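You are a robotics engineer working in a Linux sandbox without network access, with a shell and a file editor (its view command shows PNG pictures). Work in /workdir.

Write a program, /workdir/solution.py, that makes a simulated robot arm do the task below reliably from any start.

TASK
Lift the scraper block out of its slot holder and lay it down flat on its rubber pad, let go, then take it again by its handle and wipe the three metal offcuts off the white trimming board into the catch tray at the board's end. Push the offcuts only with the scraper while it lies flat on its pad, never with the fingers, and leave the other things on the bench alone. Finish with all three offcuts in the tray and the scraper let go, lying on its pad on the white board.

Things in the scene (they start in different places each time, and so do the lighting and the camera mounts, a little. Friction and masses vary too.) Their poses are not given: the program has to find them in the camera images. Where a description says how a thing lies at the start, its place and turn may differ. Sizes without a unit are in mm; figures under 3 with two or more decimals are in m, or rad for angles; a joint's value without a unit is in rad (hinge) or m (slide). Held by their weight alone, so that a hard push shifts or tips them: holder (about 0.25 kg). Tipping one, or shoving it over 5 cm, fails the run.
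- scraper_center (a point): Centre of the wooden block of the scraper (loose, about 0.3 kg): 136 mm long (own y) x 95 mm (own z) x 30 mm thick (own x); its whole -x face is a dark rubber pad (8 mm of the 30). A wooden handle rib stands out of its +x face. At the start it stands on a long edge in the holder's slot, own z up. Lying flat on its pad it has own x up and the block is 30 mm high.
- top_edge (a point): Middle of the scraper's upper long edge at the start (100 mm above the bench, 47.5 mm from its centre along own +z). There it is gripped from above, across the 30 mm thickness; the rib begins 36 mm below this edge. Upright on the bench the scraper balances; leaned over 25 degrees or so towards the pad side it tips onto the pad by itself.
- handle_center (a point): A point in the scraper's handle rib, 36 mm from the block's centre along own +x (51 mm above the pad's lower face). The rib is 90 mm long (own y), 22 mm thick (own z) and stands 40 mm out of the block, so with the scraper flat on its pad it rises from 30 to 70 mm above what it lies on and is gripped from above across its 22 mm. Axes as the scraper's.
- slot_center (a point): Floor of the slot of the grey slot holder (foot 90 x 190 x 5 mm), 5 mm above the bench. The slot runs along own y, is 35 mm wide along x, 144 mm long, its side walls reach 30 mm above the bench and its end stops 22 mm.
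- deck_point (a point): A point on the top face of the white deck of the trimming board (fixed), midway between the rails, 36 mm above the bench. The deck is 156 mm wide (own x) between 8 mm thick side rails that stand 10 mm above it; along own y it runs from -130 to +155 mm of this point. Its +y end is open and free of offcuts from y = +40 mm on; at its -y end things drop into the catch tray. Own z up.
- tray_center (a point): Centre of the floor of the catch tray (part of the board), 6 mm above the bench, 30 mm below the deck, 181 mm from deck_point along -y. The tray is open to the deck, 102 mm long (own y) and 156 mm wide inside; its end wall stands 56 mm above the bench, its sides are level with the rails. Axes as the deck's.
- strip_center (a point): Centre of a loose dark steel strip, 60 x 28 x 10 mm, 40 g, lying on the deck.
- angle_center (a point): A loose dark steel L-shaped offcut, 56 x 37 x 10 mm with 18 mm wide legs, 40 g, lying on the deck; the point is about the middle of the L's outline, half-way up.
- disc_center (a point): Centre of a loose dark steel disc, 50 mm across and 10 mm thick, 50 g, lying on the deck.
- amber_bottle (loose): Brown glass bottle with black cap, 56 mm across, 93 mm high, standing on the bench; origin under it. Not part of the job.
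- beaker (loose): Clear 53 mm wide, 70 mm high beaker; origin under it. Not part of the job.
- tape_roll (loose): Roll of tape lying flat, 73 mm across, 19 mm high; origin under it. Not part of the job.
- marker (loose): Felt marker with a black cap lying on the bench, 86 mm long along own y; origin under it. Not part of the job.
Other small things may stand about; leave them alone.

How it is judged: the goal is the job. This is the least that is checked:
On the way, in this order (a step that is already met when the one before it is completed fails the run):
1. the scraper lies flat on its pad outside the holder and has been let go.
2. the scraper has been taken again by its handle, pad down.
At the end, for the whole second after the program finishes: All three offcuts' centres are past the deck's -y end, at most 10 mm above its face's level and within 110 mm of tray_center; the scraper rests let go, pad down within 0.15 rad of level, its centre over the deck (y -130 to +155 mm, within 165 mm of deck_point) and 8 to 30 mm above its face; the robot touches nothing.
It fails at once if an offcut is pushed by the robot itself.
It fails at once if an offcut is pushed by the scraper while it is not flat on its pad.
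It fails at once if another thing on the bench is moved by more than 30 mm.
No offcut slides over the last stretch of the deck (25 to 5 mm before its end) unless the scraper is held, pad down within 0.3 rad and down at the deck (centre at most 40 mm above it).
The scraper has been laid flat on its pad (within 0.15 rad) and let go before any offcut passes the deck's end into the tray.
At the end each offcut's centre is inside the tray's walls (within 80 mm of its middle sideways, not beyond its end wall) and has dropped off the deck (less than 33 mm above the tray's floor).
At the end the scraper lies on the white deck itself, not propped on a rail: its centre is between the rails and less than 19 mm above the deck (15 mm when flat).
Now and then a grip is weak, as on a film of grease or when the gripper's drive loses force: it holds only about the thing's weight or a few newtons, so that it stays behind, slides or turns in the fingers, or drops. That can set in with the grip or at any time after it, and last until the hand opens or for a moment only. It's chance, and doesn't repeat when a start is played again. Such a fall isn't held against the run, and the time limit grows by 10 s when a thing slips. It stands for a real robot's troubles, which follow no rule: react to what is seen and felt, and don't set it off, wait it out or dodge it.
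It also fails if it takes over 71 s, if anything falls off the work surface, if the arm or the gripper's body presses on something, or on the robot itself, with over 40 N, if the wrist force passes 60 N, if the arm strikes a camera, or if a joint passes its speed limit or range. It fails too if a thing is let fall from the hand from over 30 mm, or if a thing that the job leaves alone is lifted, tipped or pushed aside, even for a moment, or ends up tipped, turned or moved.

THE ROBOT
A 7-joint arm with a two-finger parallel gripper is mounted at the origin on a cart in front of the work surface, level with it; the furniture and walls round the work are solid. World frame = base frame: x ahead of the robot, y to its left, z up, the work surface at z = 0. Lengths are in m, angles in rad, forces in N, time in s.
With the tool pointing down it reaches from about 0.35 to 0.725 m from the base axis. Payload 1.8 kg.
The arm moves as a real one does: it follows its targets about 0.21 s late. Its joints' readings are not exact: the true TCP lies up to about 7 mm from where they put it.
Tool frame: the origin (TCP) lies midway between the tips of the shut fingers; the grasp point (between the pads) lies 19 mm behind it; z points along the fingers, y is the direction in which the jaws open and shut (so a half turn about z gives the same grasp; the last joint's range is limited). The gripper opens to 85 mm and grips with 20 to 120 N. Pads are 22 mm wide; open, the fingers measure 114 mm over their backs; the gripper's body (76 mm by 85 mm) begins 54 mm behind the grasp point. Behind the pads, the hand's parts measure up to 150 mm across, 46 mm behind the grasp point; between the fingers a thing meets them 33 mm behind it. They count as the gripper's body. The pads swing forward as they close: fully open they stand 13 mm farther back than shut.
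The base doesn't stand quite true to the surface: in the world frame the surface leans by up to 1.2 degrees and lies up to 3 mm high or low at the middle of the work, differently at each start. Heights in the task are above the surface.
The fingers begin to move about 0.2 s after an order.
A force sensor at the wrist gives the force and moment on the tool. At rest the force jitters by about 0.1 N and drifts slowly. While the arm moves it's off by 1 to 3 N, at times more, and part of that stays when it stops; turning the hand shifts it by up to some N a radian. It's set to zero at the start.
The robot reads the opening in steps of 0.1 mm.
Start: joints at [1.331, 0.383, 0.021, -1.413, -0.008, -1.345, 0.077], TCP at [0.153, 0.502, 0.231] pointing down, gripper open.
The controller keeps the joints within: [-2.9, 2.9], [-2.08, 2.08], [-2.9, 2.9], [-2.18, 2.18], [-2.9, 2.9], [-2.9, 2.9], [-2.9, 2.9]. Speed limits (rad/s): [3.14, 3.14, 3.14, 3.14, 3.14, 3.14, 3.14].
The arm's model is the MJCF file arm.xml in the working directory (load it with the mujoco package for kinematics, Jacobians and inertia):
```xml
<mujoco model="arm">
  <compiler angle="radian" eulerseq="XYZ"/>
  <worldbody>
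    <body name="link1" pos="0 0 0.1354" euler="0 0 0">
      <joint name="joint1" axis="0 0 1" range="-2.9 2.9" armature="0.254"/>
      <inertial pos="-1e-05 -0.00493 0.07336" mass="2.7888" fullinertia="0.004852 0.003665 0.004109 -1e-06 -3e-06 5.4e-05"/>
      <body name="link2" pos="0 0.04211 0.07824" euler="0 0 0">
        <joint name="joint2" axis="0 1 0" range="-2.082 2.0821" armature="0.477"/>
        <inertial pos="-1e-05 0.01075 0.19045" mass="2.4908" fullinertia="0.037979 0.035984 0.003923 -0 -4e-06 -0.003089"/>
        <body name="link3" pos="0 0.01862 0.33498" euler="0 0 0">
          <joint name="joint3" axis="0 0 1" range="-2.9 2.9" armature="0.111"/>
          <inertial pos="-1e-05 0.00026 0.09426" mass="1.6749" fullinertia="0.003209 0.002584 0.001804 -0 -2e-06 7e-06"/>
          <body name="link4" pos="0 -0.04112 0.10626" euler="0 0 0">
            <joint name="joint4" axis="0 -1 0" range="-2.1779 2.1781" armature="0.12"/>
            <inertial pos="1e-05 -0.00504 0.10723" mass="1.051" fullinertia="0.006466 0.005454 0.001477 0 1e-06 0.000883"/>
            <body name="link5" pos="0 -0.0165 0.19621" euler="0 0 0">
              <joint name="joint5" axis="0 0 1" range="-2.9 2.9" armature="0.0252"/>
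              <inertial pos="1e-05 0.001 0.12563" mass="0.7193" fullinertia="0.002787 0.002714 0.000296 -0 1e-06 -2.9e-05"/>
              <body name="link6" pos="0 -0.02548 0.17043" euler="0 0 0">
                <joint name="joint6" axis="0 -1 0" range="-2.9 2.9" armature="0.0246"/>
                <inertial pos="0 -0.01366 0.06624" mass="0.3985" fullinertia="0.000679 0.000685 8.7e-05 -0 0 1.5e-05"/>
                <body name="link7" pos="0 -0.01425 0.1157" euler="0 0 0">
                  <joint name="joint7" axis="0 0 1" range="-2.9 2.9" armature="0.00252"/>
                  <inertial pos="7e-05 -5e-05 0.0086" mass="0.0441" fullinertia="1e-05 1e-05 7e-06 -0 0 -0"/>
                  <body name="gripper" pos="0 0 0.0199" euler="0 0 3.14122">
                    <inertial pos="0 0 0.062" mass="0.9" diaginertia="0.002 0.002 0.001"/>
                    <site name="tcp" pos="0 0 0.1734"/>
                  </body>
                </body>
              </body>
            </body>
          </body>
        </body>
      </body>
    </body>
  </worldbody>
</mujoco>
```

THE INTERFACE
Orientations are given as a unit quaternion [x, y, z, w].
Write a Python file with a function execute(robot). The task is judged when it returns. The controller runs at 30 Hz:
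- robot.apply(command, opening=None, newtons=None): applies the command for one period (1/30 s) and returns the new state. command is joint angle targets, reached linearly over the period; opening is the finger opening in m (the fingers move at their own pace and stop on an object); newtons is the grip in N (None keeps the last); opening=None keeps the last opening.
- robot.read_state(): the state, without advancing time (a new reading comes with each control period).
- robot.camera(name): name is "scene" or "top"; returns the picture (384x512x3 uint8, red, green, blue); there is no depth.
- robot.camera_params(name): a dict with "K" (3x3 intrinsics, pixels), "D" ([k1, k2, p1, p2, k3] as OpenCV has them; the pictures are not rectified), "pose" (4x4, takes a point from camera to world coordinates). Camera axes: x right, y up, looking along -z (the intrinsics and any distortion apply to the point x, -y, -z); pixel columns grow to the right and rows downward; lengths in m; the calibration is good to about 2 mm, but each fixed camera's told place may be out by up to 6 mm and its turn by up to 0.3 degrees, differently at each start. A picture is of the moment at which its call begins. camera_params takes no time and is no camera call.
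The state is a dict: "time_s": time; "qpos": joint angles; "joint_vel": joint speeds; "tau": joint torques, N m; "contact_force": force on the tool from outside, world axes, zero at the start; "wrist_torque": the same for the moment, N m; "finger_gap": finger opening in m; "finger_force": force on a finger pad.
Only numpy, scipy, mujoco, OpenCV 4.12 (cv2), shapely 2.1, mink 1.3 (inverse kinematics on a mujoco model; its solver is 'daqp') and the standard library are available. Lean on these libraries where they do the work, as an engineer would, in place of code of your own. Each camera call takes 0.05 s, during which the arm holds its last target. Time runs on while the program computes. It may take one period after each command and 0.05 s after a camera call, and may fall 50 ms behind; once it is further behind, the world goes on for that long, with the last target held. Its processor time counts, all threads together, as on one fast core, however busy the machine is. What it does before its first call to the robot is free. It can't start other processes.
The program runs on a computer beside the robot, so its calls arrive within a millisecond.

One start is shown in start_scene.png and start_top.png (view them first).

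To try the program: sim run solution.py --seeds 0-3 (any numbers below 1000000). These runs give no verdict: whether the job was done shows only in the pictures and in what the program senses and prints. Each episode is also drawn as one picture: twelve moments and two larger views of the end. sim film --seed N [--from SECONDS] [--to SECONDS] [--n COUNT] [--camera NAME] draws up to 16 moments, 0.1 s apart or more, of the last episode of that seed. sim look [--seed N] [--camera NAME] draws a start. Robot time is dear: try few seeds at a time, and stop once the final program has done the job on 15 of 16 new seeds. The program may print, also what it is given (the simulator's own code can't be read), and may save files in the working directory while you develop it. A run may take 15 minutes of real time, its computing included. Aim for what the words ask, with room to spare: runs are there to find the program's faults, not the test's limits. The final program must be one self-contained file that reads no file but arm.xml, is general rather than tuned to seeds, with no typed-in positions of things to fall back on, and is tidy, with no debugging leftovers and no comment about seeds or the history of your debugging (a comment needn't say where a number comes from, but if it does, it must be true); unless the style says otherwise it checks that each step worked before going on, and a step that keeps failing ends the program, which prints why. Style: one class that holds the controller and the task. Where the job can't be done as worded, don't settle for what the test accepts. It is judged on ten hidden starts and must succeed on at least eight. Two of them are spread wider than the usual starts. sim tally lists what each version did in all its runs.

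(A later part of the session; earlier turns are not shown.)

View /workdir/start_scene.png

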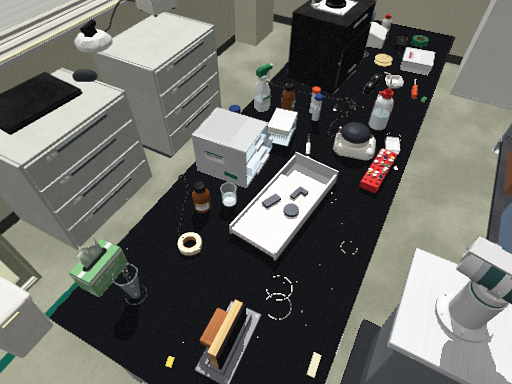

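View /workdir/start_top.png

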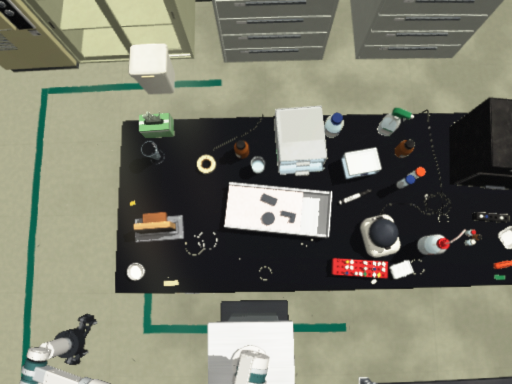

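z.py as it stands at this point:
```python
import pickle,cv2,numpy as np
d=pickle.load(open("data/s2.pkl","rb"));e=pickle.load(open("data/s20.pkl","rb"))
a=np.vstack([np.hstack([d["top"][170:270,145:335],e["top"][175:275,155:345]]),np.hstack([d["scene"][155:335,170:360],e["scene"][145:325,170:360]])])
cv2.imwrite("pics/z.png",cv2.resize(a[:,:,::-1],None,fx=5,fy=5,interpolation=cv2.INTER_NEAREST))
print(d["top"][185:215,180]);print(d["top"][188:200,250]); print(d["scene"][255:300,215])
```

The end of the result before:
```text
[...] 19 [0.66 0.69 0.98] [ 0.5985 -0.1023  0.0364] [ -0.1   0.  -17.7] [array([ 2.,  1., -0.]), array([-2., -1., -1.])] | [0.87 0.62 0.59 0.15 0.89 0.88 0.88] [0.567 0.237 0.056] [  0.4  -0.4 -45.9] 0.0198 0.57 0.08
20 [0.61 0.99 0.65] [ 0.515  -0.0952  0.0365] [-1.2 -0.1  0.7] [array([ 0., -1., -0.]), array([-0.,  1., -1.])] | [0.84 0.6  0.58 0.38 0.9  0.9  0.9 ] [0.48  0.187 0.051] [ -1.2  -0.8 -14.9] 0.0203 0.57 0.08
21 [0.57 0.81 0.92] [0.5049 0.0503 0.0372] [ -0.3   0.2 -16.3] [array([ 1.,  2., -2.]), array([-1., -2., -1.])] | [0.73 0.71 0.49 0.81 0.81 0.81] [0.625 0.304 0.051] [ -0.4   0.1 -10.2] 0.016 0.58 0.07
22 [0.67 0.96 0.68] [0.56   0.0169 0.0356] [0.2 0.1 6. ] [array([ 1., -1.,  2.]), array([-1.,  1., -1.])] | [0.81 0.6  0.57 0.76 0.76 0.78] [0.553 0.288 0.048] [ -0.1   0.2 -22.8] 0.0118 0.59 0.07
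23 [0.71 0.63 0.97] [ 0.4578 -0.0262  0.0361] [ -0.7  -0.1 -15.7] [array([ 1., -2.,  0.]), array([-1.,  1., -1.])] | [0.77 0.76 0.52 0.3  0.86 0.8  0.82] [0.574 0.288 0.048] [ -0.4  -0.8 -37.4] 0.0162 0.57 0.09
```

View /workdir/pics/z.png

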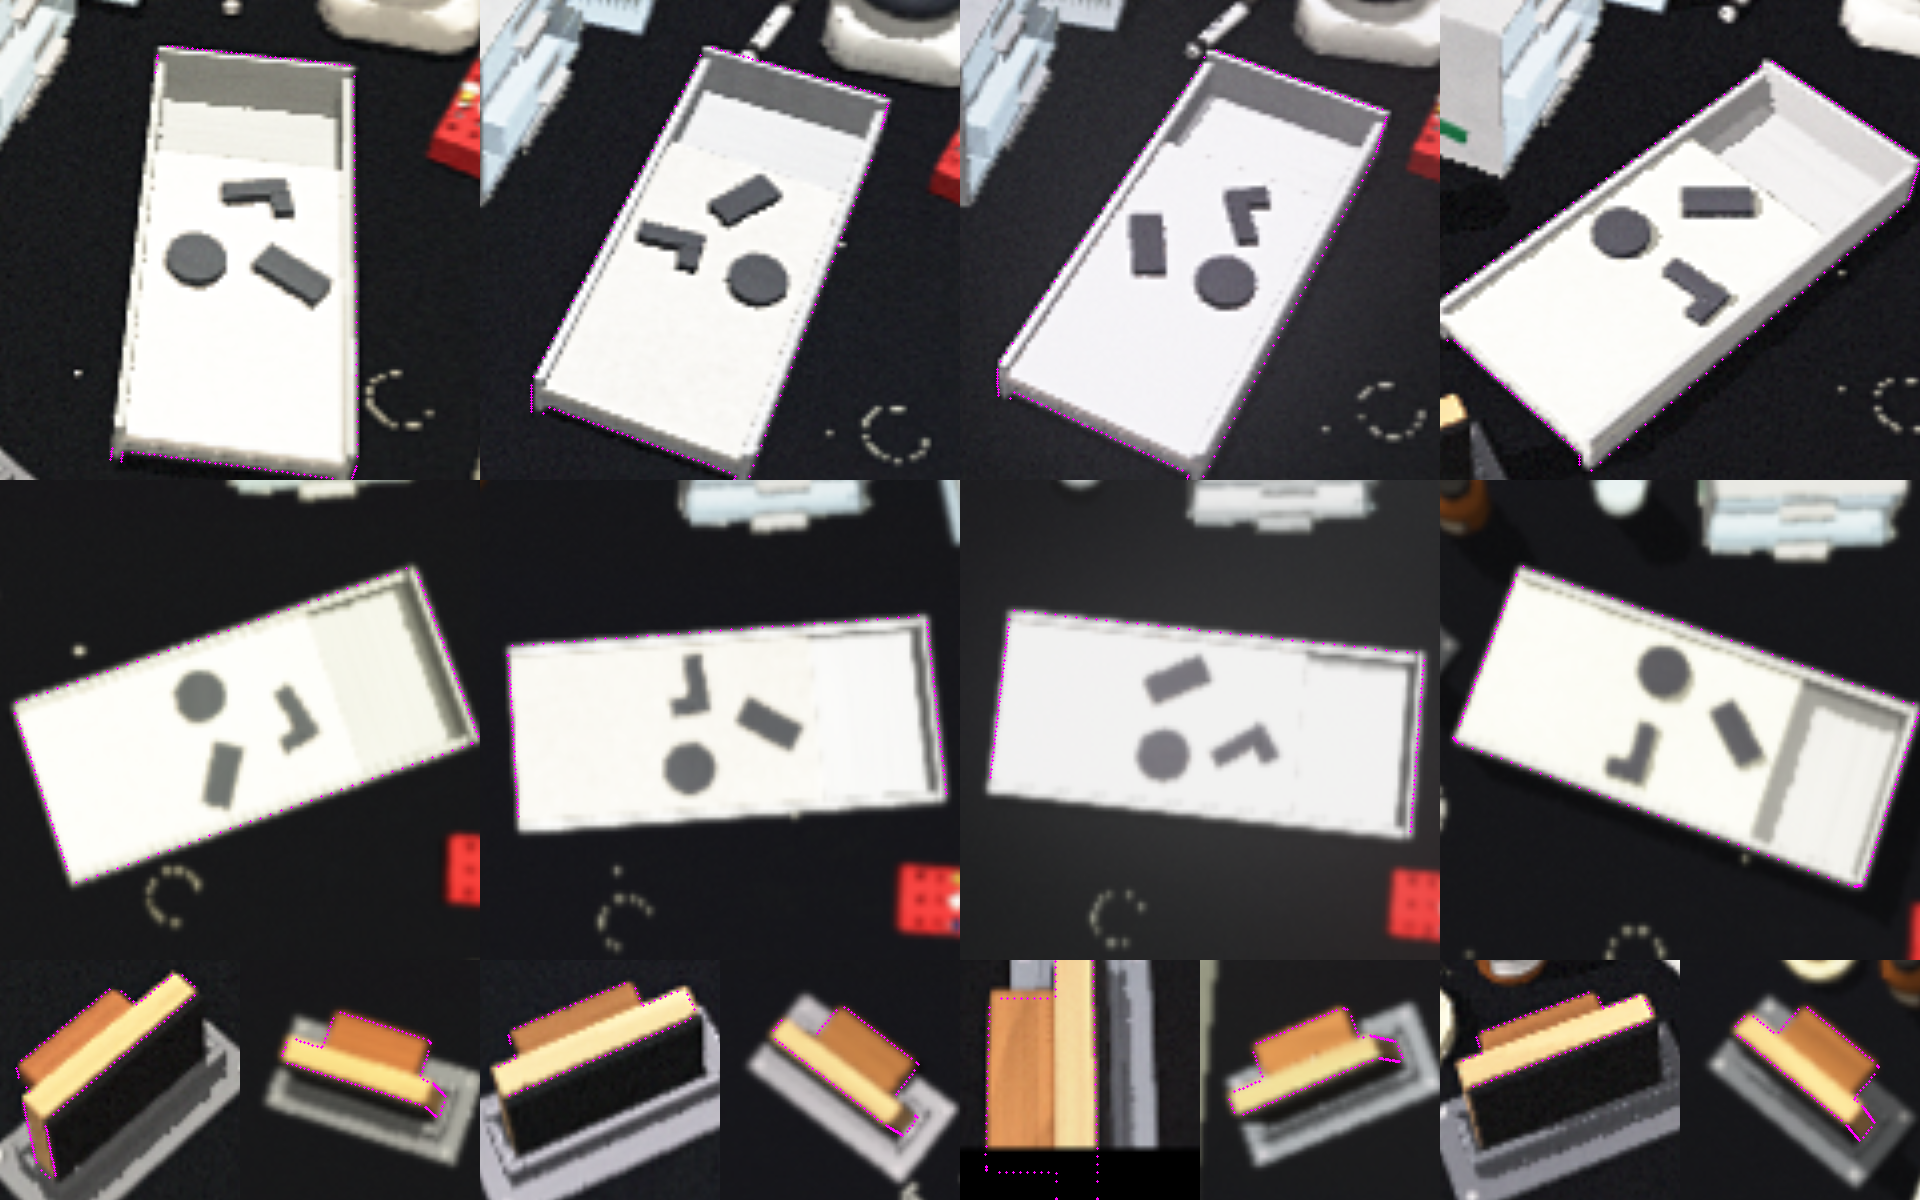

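```bash
cd /workdir; cat > ctl.py <<'E'

PERIOD = 1 / 30
TIME_BUDGET = 68.0
MAX_ROUNDS = 7
GRIP_FORCE = 60.0
FORCE_STOP = 30.0
EDGE_DEPTH = 0.027      # fingertips below the gripped edge; the rib begins at 0.036
HANDLE_TIP = 0.024      # fingertips above the scraper's centre when it is held by the handle
LEAN = np.radians(55)   # lean at which the scraper is set on the deck
START_Y = 0.102         # scraper's centre along the deck when it is laid down


class ScraperTask:
    """The arm's controller and the wiping job."""

    class Retry(Exception):
        """A step did not work; the scene has to be looked at again."""

    def __init__(self, robot):
        self.robot = robot
        model = mujoco.MjModel.from_xml_path("arm.xml")
        self.arm = mink.Configuration(model)
        self.tool_task = mink.FrameTask("tcp", "site", position_cost=100.0, orientation_cost=30.0, lm_damping=0.1)
        self.posture_task = mink.PostureTask(model, cost=[0, 0, 0.3, 0, 0.05, 0, 0])
        self.limits = [mink.ConfigurationLimit(model, min_distance_from_limits=0.08)]
        self.scraper_corners = np.array([self.corners(box) for box in SCRAPER])
        self.K, self.D, self.view = {}, {}, {}
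        self.board = None
        self.offset = np.zeros(3)   # a point as the joints read it, minus the same point as the cameras see it
        self.held_gap = None        # finger gap while the scraper is held
        self.state = robot.read_state()
        self.home = self.command = np.array(self.state["qpos"])
        self.read_camera_params()
E
cat > mot.py <<'E'

    def track_scraper(self, guess, spread=(0.008, 0.008, 0.006, 0.05, 0.05, 0.05)):
        """Refine an expected pose of the scraper; None if it is not seen there."""
        images = {name: self.woodiness(picture) for name, picture in self.snap().items()}
        pose, _, share = self.fit(images, SCRAPER, guess, spread, (6, 4, 2.5))
        self.dbg = share
        return pose if share > 0.3 else None

    # ------------------------------------------------------------------ arm

    def forward(self, q):
        self.arm.update(q)
        return self.arm.get_transform_frame_to_world("tcp", "site").as_matrix()

    def inverse(self, target, seed, posture, iterations):
        self.arm.update(seed)
        self.tool_task.set_target(mink.SE3.from_matrix(target))
        self.posture_task.set_target(posture)
        for _ in range(iterations):
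            step = mink.solve_ik(self.arm, [self.tool_task, self.posture_task], 1.0, "daqp", 1e-3, limits=self.limits)
            self.arm.integrate_inplace(step / max(1, np.abs(step).max() / 0.3), 1.0)
            if np.abs(step).max() < 1e-4:
                break
        return self.arm.q

    def solve(self, target, seed):
        """Joint angles for a tool pose on the branch of `seed`, or None if it is out of reach."""
        q = self.inverse(target, seed, np.zeros(7), 60)
        error = np.linalg.inv(target) @ self.forward(q)
        return q if np.linalg.norm(error[:3, 3]) < 0.002 and np.trace(error[:3, :3]) > 2.999 else None

    def solve_afresh(self, target):
        """Like `solve`, but starting from the elbow-up posture that faces the target."""
        q = self.home * [0, 1, 0, 1, 0, 1, 0]
        q[0] = np.arctan2(target[1, 3], target[0, 3])
        turn = self.forward(q)[:3, :3].T @ target[:3, :3]
        q[6] = np.clip(np.arctan2(turn[1, 0] - turn[0, 1], turn[0, 0] + turn[1, 1]), -2.7, 2.7)
        return self.solve(target, q)

    @property
    def tool(self):
        """The commanded tool pose."""
        return self.forward(self.command)

    @property
    def force(self):
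        return np.array(self.state["contact_force"])

    def step(self, q=None, opening=None):
        """One control period, watching the wrist force and the grip."""
        self.command = self.command if q is None else q
        self.state = self.robot.apply(self.command, opening, GRIP_FORCE)
        if self.held_gap is not None and abs(self.state["finger_gap"] - self.held_gap) > 0.005:
            self.held_gap = None
            raise self.Retry("the scraper slipped out of the grip")

    def wait(self, seconds):
        """Hold still; returns the mean wrist force over the last few periods."""
        forces = []
        for _ in range(round(seconds / PERIOD)):
            self.step()
            forces.append(self.force)
        return np.mean(forces[-4:], axis=0)

    def set_fingers(self, opening):
        """Order an opening and wait until the fingers have stopped."""
        gaps = []
        while len(gaps) < 12 or (np.ptp(gaps[-4:]) > 0.0003 and len(gaps) < 60):
            self.step(opening=opening)
            gaps.append(self.state["finger_gap"])

    def move(self, target, speed=0.25, goal=None):
        """Move the TCP along a straight line; the orientation follows the blend of the joint angles."""
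        start, origin = self.command, self.tool[:3, 3]
        goal = self.solve(target, start) if goal is None else goal
        if goal is None:
            raise self.Retry("a pose is out of reach")
        distance, turn = np.linalg.norm(target[:3, 3] - origin), np.abs(goal - start).max()
        count = int(max(distance / speed, turn / 1.1, 2.2 * np.sqrt(distance), 0.8 * np.sqrt(turn), 0.2) / PERIOD)
        for t in np.linspace(0, 1, count + 1)[1:]:
            s = t ** 3 * (10 - 15 * t + 6 * t ** 2)
            blend = start + s * (goal - start)
            pose = self.pose(origin + s * (target[:3, 3] - origin), self.forward(blend)[:3, :3])
            self.step(self.inverse(pose, blend, blend, 4))

    def shift(self, vector, speed=0.25):
        self.move(self.pose(vector) @ self.tool, speed)

    def touch_down(self, depth, threshold=3.0, speed=0.015):
        """Descend until the wrist feels contact and stay there; returns whether it did."""
        rest = self.wait(0.4)[2]
        start, posture = self.tool, self.command
        for travel in np.arange(0, depth, speed * PERIOD):
            self.step(self.inverse(self.pose(-travel * Z) @ start, self.command, posture, 3))
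            if self.force[2] - rest > threshold:
                start[2, 3] = self.forward(self.state["qpos"])[2, 3]
                self.step(self.inverse(start, self.command, posture, 3))
                return True
        return False

    # ------------------------------------------------------------------ the job

    def as_read(self, pose):
        """A pose seen by the cameras, as the arm's joint readings would put it."""
        return self.pose(self.offset) @ pose

    def on_deck(self, y, lean=np.pi / 2, height=0.0):
        """Scraper's pose with the lower edge of its pad across the deck, leaning towards the tray."""
        pivot = self.pose((0, y + HALF_WIDE, height), lean * X) @ self.pose(turn=np.pi / 2 * Z)
        return self.board @ pivot @ self.pose((HALF_THICK, 0, HALF_WIDE))

    def choose_grasp(self, scraper, tip, approach, jaws, destination):
        """The tool's pose in the scraper's frame that leaves the last joint most room, here and at the destination."""
        options = []
        for sign in (1, -1):
            grasp = self.pose(tip, np.column_stack([np.cross(sign * jaws, approach), sign * jaws, approach]))
            solutions = [self.solve_afresh(self.as_read(pose) @ grasp) for pose in (scraper, destination)]
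            if all(q is not None for q in solutions):
                options.append((max(abs(q[6]) + 2 * abs(q[2]) for q in solutions), grasp))
        if not options:
            raise RuntimeError("the scraper lies out of reach")
        return min(options, key=lambda option: option[0])[1]

    def travel(self, target, speed=0.35):
        self.move(target, speed, self.solve_afresh(target))

    def grip(self, width):
        self.set_fingers(0.0)
        if abs(self.state["finger_gap"] - width) > 0.004:
            raise self.Retry("the fingers did not close on the scraper")
        self.held_gap = self.state["finger_gap"]

    def let_go(self, opening):
        self.held_gap = None
        self.set_fingers(opening)

    def run(self):
        pictures = self.snap()
        self.find_board(pictures)
        scraper = self.find_scraper(pictures, [(Z, SLOT_FLOOR + HALF_WIDE)])
        self.note("found", scraper)
        grasp = self.choose_grasp(scraper, (HALF_WIDE - EDGE_DEPTH) * Z, -Z, X, self.on_deck(START_Y, LEAN))
        self.step(opening=0.0)
        self.travel(self.pose((EDGE_DEPTH + 0.05) * Z) @ scraper @ grasp)
        self.shift(-0.033 * Z)
        self.note("probe")
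        self.touch_down(0.04)
        self.offset[2] = self.tool[2, 3] - self.carry_points(scraper, HALF_WIDE * Z)[2]
        self.note("touched")
        self.shift(0.006 * Z)
        self.set_fingers(0.07)
        self.move(self.as_read(scraper) @ grasp)
        self.wait(0.3)
        self.note("grip")
        self.grip(0.03)
        self.note("gripped", self.track_scraper(scraper))
        self.shift(0.11 * Z)
        self.wait(0.3)
        seen = self.track_scraper(self.pose(0.11 * Z) @ scraper)
        self.note("lifted", seen, np.linalg.inv(seen) @ self.forward(self.state["qpos"]))
        self.travel(self.as_read(self.on_deck(START_Y, 0, 0.08)) @ grasp)
        hover = self.on_deck(START_Y, LEAN, 0.018)
        self.move(self.as_read(hover) @ grasp)
        for i in range(2):
            self.wait(0.4)
            seen = self.track_scraper(hover)
            self.note("hover", seen, np.linalg.inv(seen) @ self.forward(self.state["qpos"]))
            self.shift(hover[:3, 3] - seen[:3, 3])
        self.shift(-0.01 * Z)
        self.touch_down(0.02)
        self.wait(0.3)
        self.note("down", self.track_scraper(self.on_deck(START_Y, LEAN)))
        self.let_go(0.055)
        self.note("opened", self.track_scraper(self.on_deck(START_Y, LEAN + 0.15)))
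        self.shift(-0.045 * self.tool[:3, 2] - 0.012 * Z, 0.04)
        self.shift(0.05 * Z)
        flat = self.on_deck(START_Y)
        seen = self.track_scraper(flat)
        self.note("laid", seen)
        grasp = self.choose_grasp(seen, HANDLE_TIP * X, -X, Z, self.on_deck(-0.09))
        self.travel(self.pose(0.06 * Z) @ self.as_read(seen) @ grasp)
        self.move(self.as_read(seen) @ grasp)
        self.wait(0.3)
        self.note("handle")
        self.grip(RIB_THICK)
        seen = self.track_scraper(flat)
        self.note("handle held", seen, np.linalg.inv(seen) @ self.forward(self.state["qpos"]))
        rest = self.wait(0.2)
        start, posture, z = self.tool, self.command, 0.0
        for travel in np.arange(0, 0.2, 0.04 * PERIOD):
            z += np.clip((self.force[2] - rest[2] - 3) * 0.001, -0.005, 0.005) * PERIOD
            self.step(self.inverse(self.pose(z * Z - travel * self.board[:3, 1]) @ start, self.command, posture, 3))
        self.wait(0.3)
        self.note("wiped", self.track_scraper(self.on_deck(START_Y - 0.2)))
        self.let_go(0.055)
        self.shift(0.1 * Z)
        self.wait(0.3)
        self.note("end")


def execute(robot):
    ScraperTask(robot).run()
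E
cat > devtail.py <<'E'

import pickle, time, traceback
class Spy:
    def __init__(s, r): s.r=r; s.log=[]; s.pics=[]
    def apply(s,q,o=None,n=None):
        st=s.r.apply(q,o,n); s.log.append((np.array(q),st)); return st
    def camera(s,n):
        im=s.r.camera(n); s.pics.append((s.r.read_state()["time_s"],n,im)); return im
    def __getattr__(s,k): return getattr(s.r,k)
class Dev(ScraperTask):
    dbg=None; notes=[]
    def note(s,name,pose=None,rel=None):
        e=lambda T:np.degrees(Rotation.from_matrix(T[:3,:3]).as_rotvec()).round(1)
        o=f"{s.state['time_s']:.1f} {name} F{s.force.round(1)} gap{s.state['finger_gap']*1e3:.1f} ff{s.state['finger_force']:.0f} off{(s.offset*1e3).round(1)}"
        if pose is not None:
            b=np.linalg.inv(s.board)@pose; o+=f" deck{(b[:3,3]*1e3).round(1)} x{b[:3,0].round(2)} y{b[:3,1].round(3)} q{np.round(s.dbg,2)}"
        if rel is not None: o+=f" rel{(rel[:3,3]*1e3).round(1)}"
        s.notes.append((s.state['time_s'],name)); print(o)
def execute(robot):
    r=Spy(robot); t=Dev(r)
    try: t.run()
    except Exception: print(traceback.format_exc())
    k=f"{int(t.board[0,3]*1000)}_{int(t.board[1,3]*1000)}"; print("log",k)
    pickle.dump(dict(log=r.log,pics=r.pics,notes=t.notes,board=t.board,view=t.view,params={n:robot.camera_params(n) for n in CAMERAS}),open(f"data/r{k}.pkl","wb"))
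E
cat > plot.py <<'E'
import pickle,sys,numpy as np,cv2,mujoco
m=mujoco.MjModel.from_xml_path("arm.xml");d=mujoco.MjData(m)
def fk(q): d.qpos[:]=q;mujoco.mj_kinematics(m,d);return d.site_xpos[0].copy()
D=pickle.load(open(f"data/r{sys.argv[1]}.pkl","rb"));L=D["log"]
t=np.array([s["time_s"] for _,s in L]);a,b=(float(sys.argv[2]),float(sys.argv[3])) if len(sys.argv)>2 else (0,t[-1])
sel=(t>=a)&(t<=b);L=[l for l,k in zip(L,sel) if k];t=t[sel]
C=np.array([fk(q) for q,_ in L]);M=np.array([fk(s["qpos"]) for _,s in L]);g=lambda k:np.array([s[k] for _,s in L]).reshape(len(L),-1)
rows=[("F deck",g("contact_force")@D["board"][:3,:3]),("torque",g("wrist_torque")@D["board"][:3,:3]),("meas-cmd mm",np.clip((M-C)*1e3,-8,8)),("z mm",np.c_[C[:,2],M[:,2]]*1e3),("gap,ff",np.c_[g("finger_gap")*1e3,g("finger_force")])]
W,H=1800,220;im=np.full((H*len(rows),W,3),255,np.uint8);px=lambda x:(x-a)/(b-a)*(W-70)+60
for i,(n,v) in enumerate(rows):
    lo,hi=v.min(),v.max()+1e-6;py=lambda y:H*i+H-10-(y-lo)/(hi-lo)*(H-25)
    for y in np.linspace(lo,hi,5): cv2.line(im,(60,int(py(y))),(W,int(py(y))),(220,)*3);cv2.putText(im,f"{y:.1f}",(0,int(py(y))),0,.45,(0,0,0))
    for j in range(v.shape[1]): cv2.polylines(im,[np.int32(np.c_[px(t),py(v[:,j])])],0,[(0,0,255),(0,160,0),(255,0,0)][j],1,16)
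    cv2.putText(im,n,(70,H*i+25),0,.6,(0,0,0))
for k,(x,n) in enumerate(D["notes"]): cv2.line(im,(int(px(x)),0),(int(px(x)),5*H),(180,)*3);cv2.putText(im,f"{n} {x:.1f}",(int(px(x)),H+15+k%4*14),0,.45,(0,0,0))
cv2.imwrite("pics/z.png",im)
E
cat head.py ctl.py vis.py mot.py devtail.py > dev.py; sim run dev.py --seeds 0; ls pics
```

```text
seed 0: ran (27.96 s, 0.53 s of it while the program computed)
  peaks (forces smoothed over 0.04 s; joint_speed as a share of its limit): {'wrist_N': 13.77, 'joint_speed': 0.65}
  printed:
    0.0 found F[0. 0. 0.] gap85.4 ff0 off[0. 0. 0.] deck[-216.2  287.4   19.6] x[ 0.97 -0.25  0.01] y[0.251 0.968 0.006] q[0.9  0.64 0.62 0.35 0.92 0.91 0.9 ]
    3.5 probe F[-0.8 -1.3 -0.8] gap0.0 ff0 off[0. 0. 0.]
    5.0 touched F[-1.4 -1.6  4.9] gap0.0 ff3 off[0.  0.  4.9]
    6.7 grip F[-0.4 -1.7 -0.1] gap70.0 ff0 off[0.  0.  4.9]
    7.3 gripped F[ 1.  -0.4  5.5] gap28.9 ff59 off[0.  0.  4.9] deck[-218.1  287.6   22. ] x[ 0.97 -0.24  0.02] y[0.244 0.97  0.015] q0.63
    8.4 lifted F[-1.  -2.3 -2.2] gap28.9 ff59 off[0.  0.  4.9] deck[-223.3  289.   126.9] x[ 0.97 -0.24  0.02] y[0.237 0.971 0.013] q0.65 rel[ 5.5 -0.  23.6]
    11.9 hover F[ 0.5 -1.7 -2.1] gap28.9 ff60 off[0.  0.  4.9] deck[ -8.2 121.1  60.6] x[0.   0.57 0.82] y[-1.    -0.019  0.015] q0.93 rel[-4.5 -7.  24.2]
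    12.6 hover F[ 0.7 -0.7 -2.8] gap28.9 ff60 off[0.  0.  4.9] deck[  3.5 117.   58.2] x[0.01 0.56 0.83] y[-1.    -0.003  0.016] q0.92 rel[-2.  -5.3 24.7]
    14.9 down F[1.7 3.2 0.2] gap28.9 ff59 off[0.  0.  4.9] deck[ -1.4 129.4  37. ] x[0.01 0.54 0.84] y[-1.    -0.008  0.018] q0.91
    15.5 opened F[-0.3 -2.  -0.8] gap55.0 ff0 off[0.  0.  4.9] deck[ -1.5 122.6  25.4] x[-0.01  0.42  0.91] y[-1.    -0.002 -0.01 ] q0.6
    17.0 laid F[ 0.5 -1.1  1.7] gap55.0 ff0 off[0.  0.  4.9] deck[ -2.9 113.4  17.2] x[ 0.01 -0.01  1.  ] y[-1.     0.005  0.007] q0.33
    18.9 handle F[ 0.9 -0.9 -0.2] gap55.0 ff0 off[0.  0.  4.9]
    19.4 handle held F[-0.1  0.6  8.2] gap21.1 ff62 off[0.  0.  4.9] deck[ -2.9 118.1  16. ] x[ 0.01 -0.    1.  ] y[-1.    -0.006  0.014] q0.66 rel[30.6  1.8  1.1]
    25.0 wiped F[3.2 4.9 7.8] gap21.1 ff65 off[0.  0.  4.9]
    26.7 end F[ 0.6 -0.7  0.2] gap55.0 ff0 off[0.  0.  4.9]
    log 614_-17
seed 0 drawn, picture: /workdir/pics/film_25_0.png
1 run
S0.png
S1.png
T0.png
T1.png
film_25_0.png
look_1.png
z.png
```

View /workdir/pics/film_25_0.png

```bash
cd /workdir; python plot.py 614_-17; cat > pp.py <<'E'
import pickle,sys,numpy as np,cv2
D=pickle.load(open(f"data/r{sys.argv[1]}.pkl","rb"));P=D["pics"]
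O=[]
for (t,_,s),(_,_,u) in zip(P[::2],P[1::2]):
    o=np.vstack([s[140:384,150:390],u[140:290,110:350]]).copy();cv2.putText(o,f"{t:.1f}",(2,14),0,.5,(0,255,0));O.append(o)
O=O[int(sys.argv[2]) if len(sys.argv)>2 else 0:][:10]
while len(O)%5:O.append(O[0]*0)
cv2.imwrite("pics/p.png",cv2.resize(np.vstack([np.hstack(O[i:i+5]) for i in range(0,len(O),5)])[:,:,::-1],None,fx=1.65,fy=1.65,interpolation=cv2.INTER_CUBIC))
E
python pp.py 614_-17
```

View /workdir/pics/z.png

View /workdir/pics/p.png

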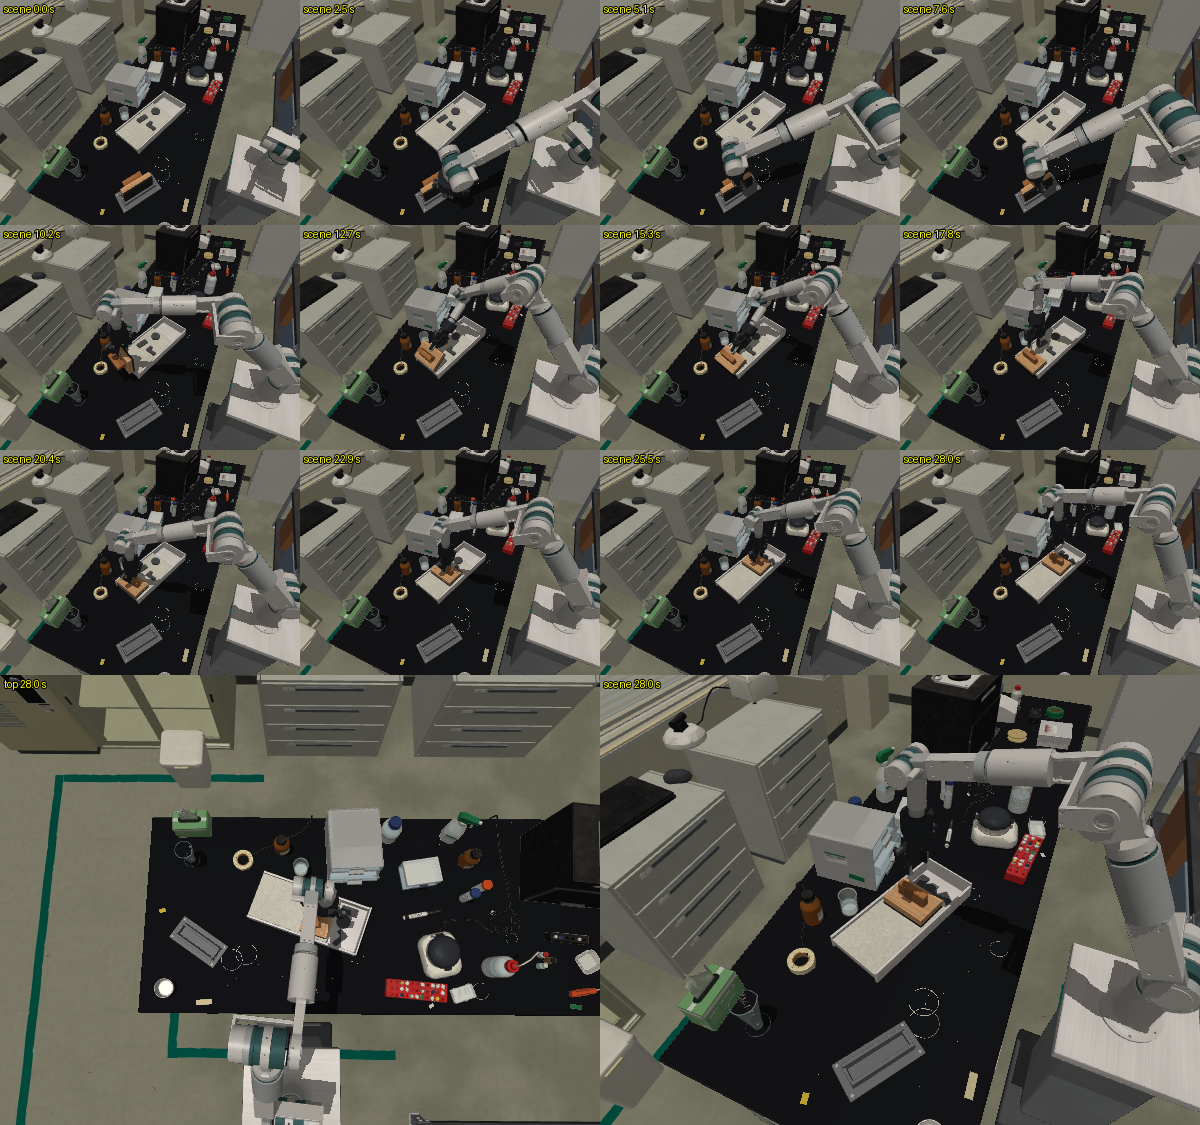

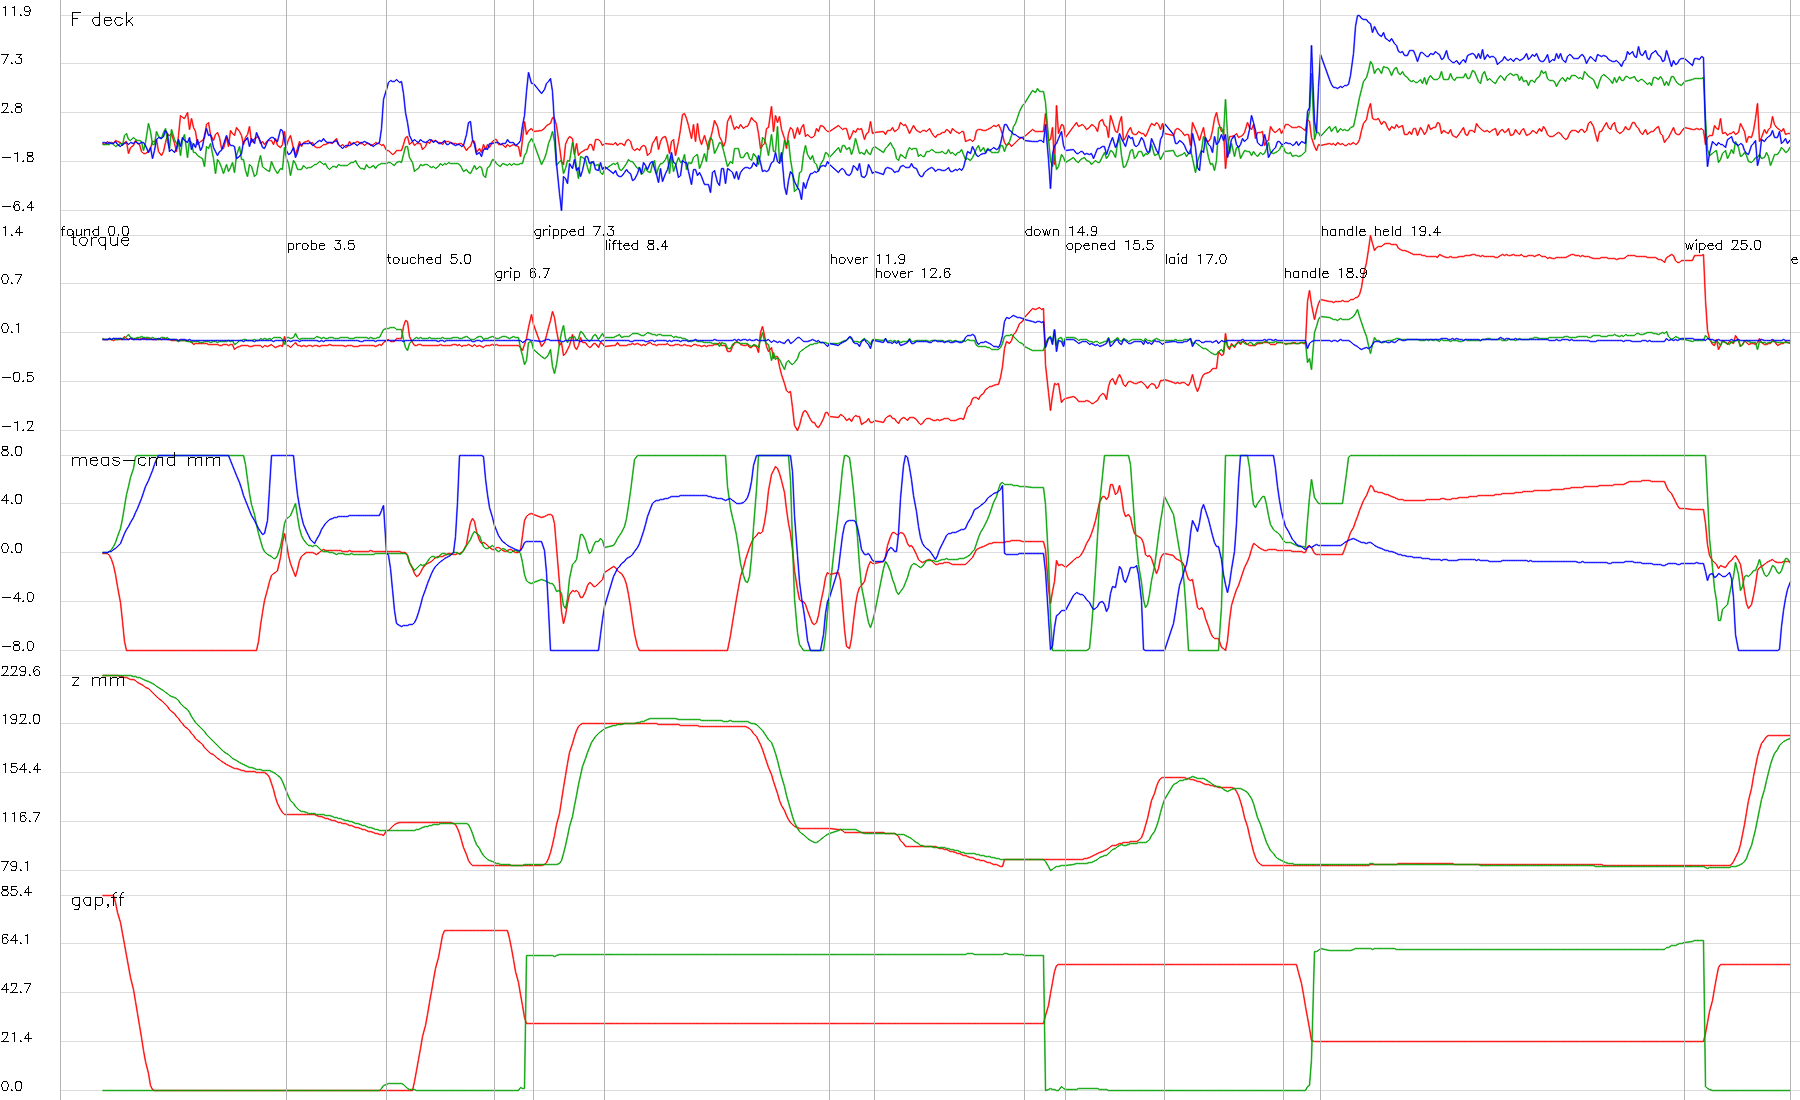

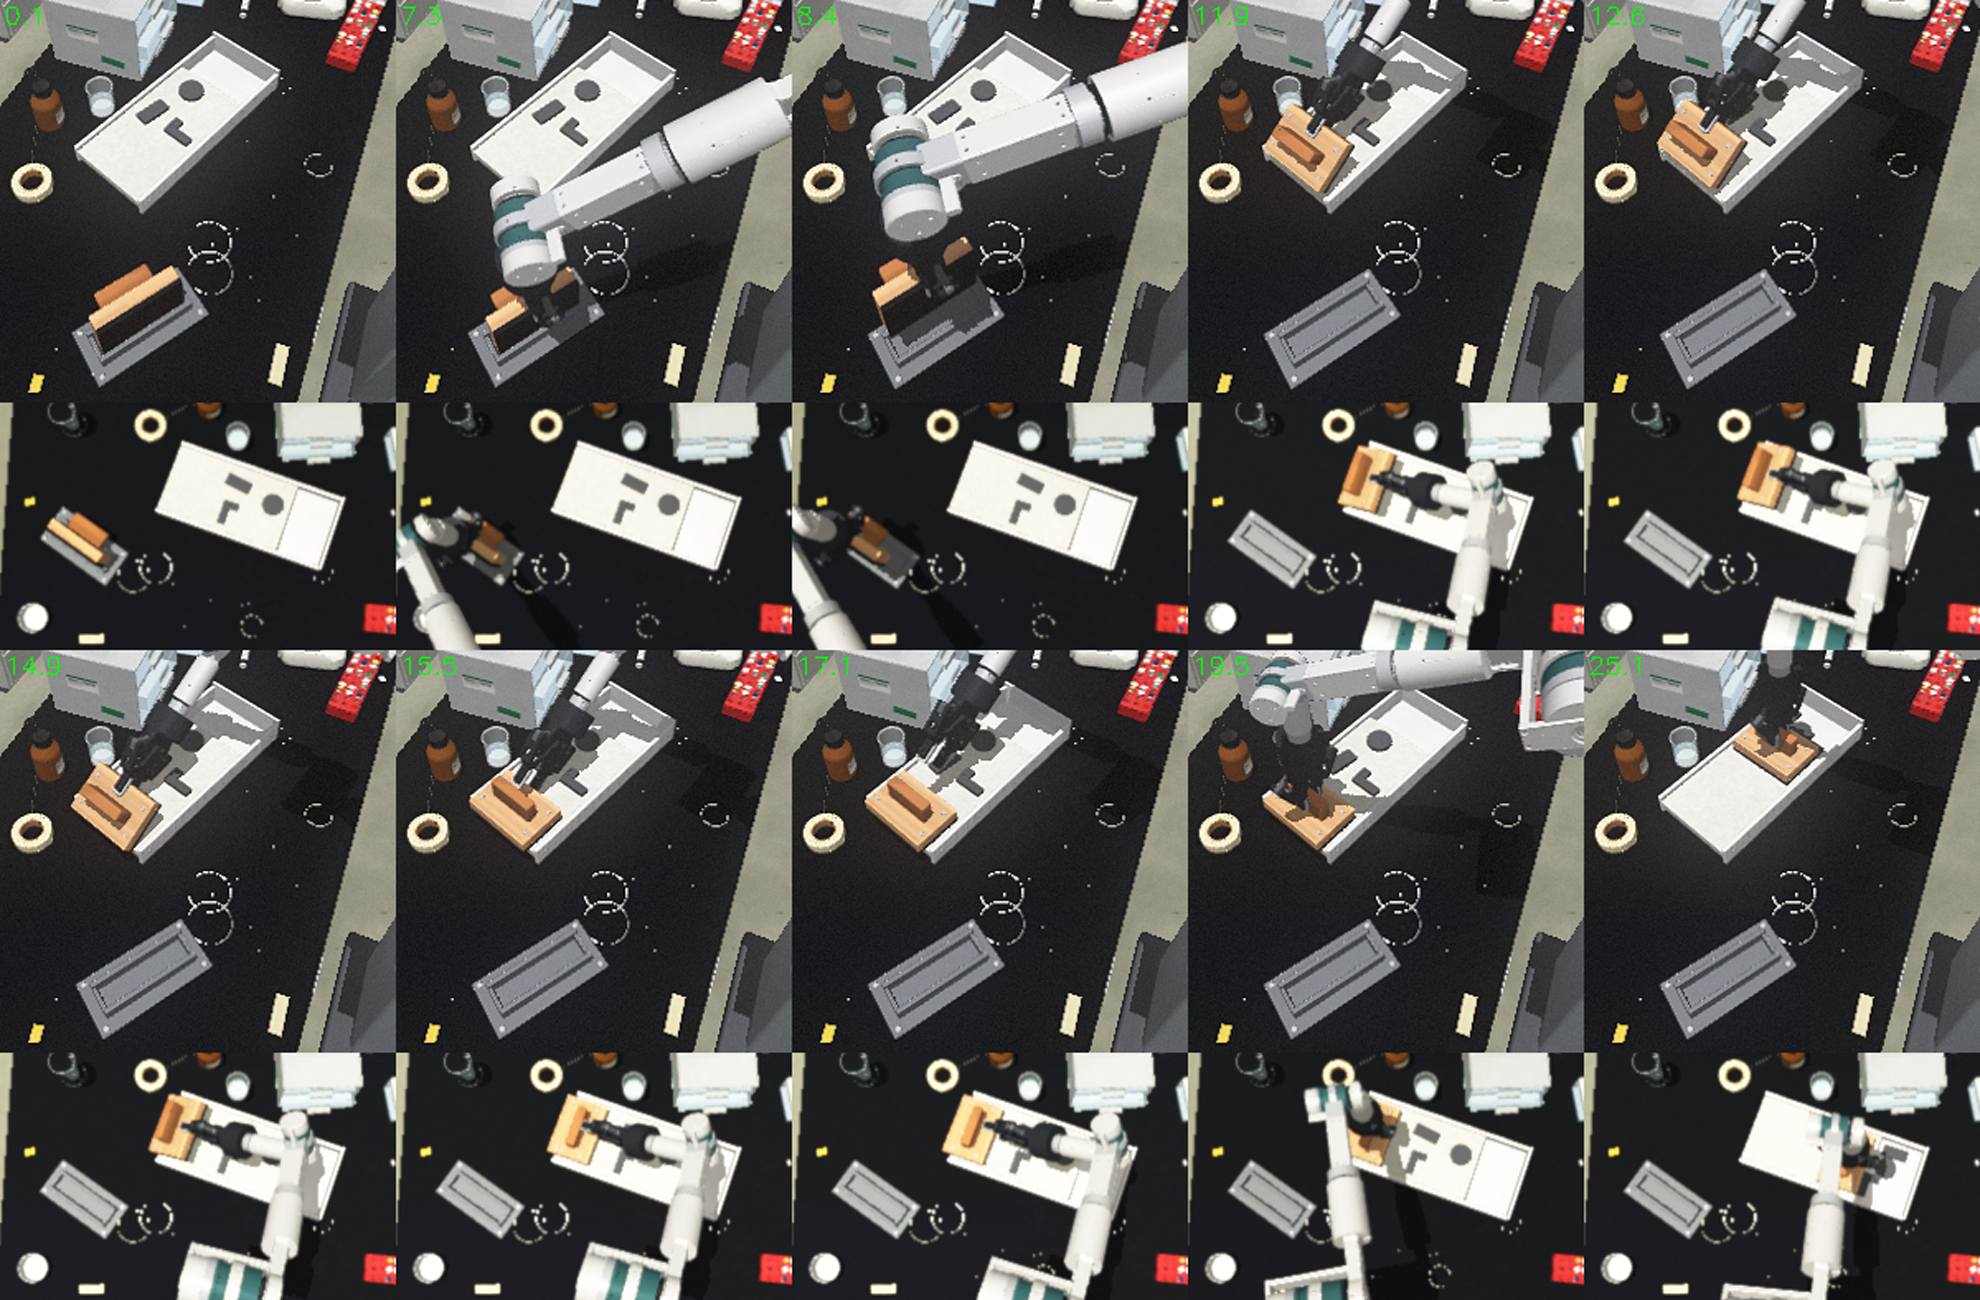

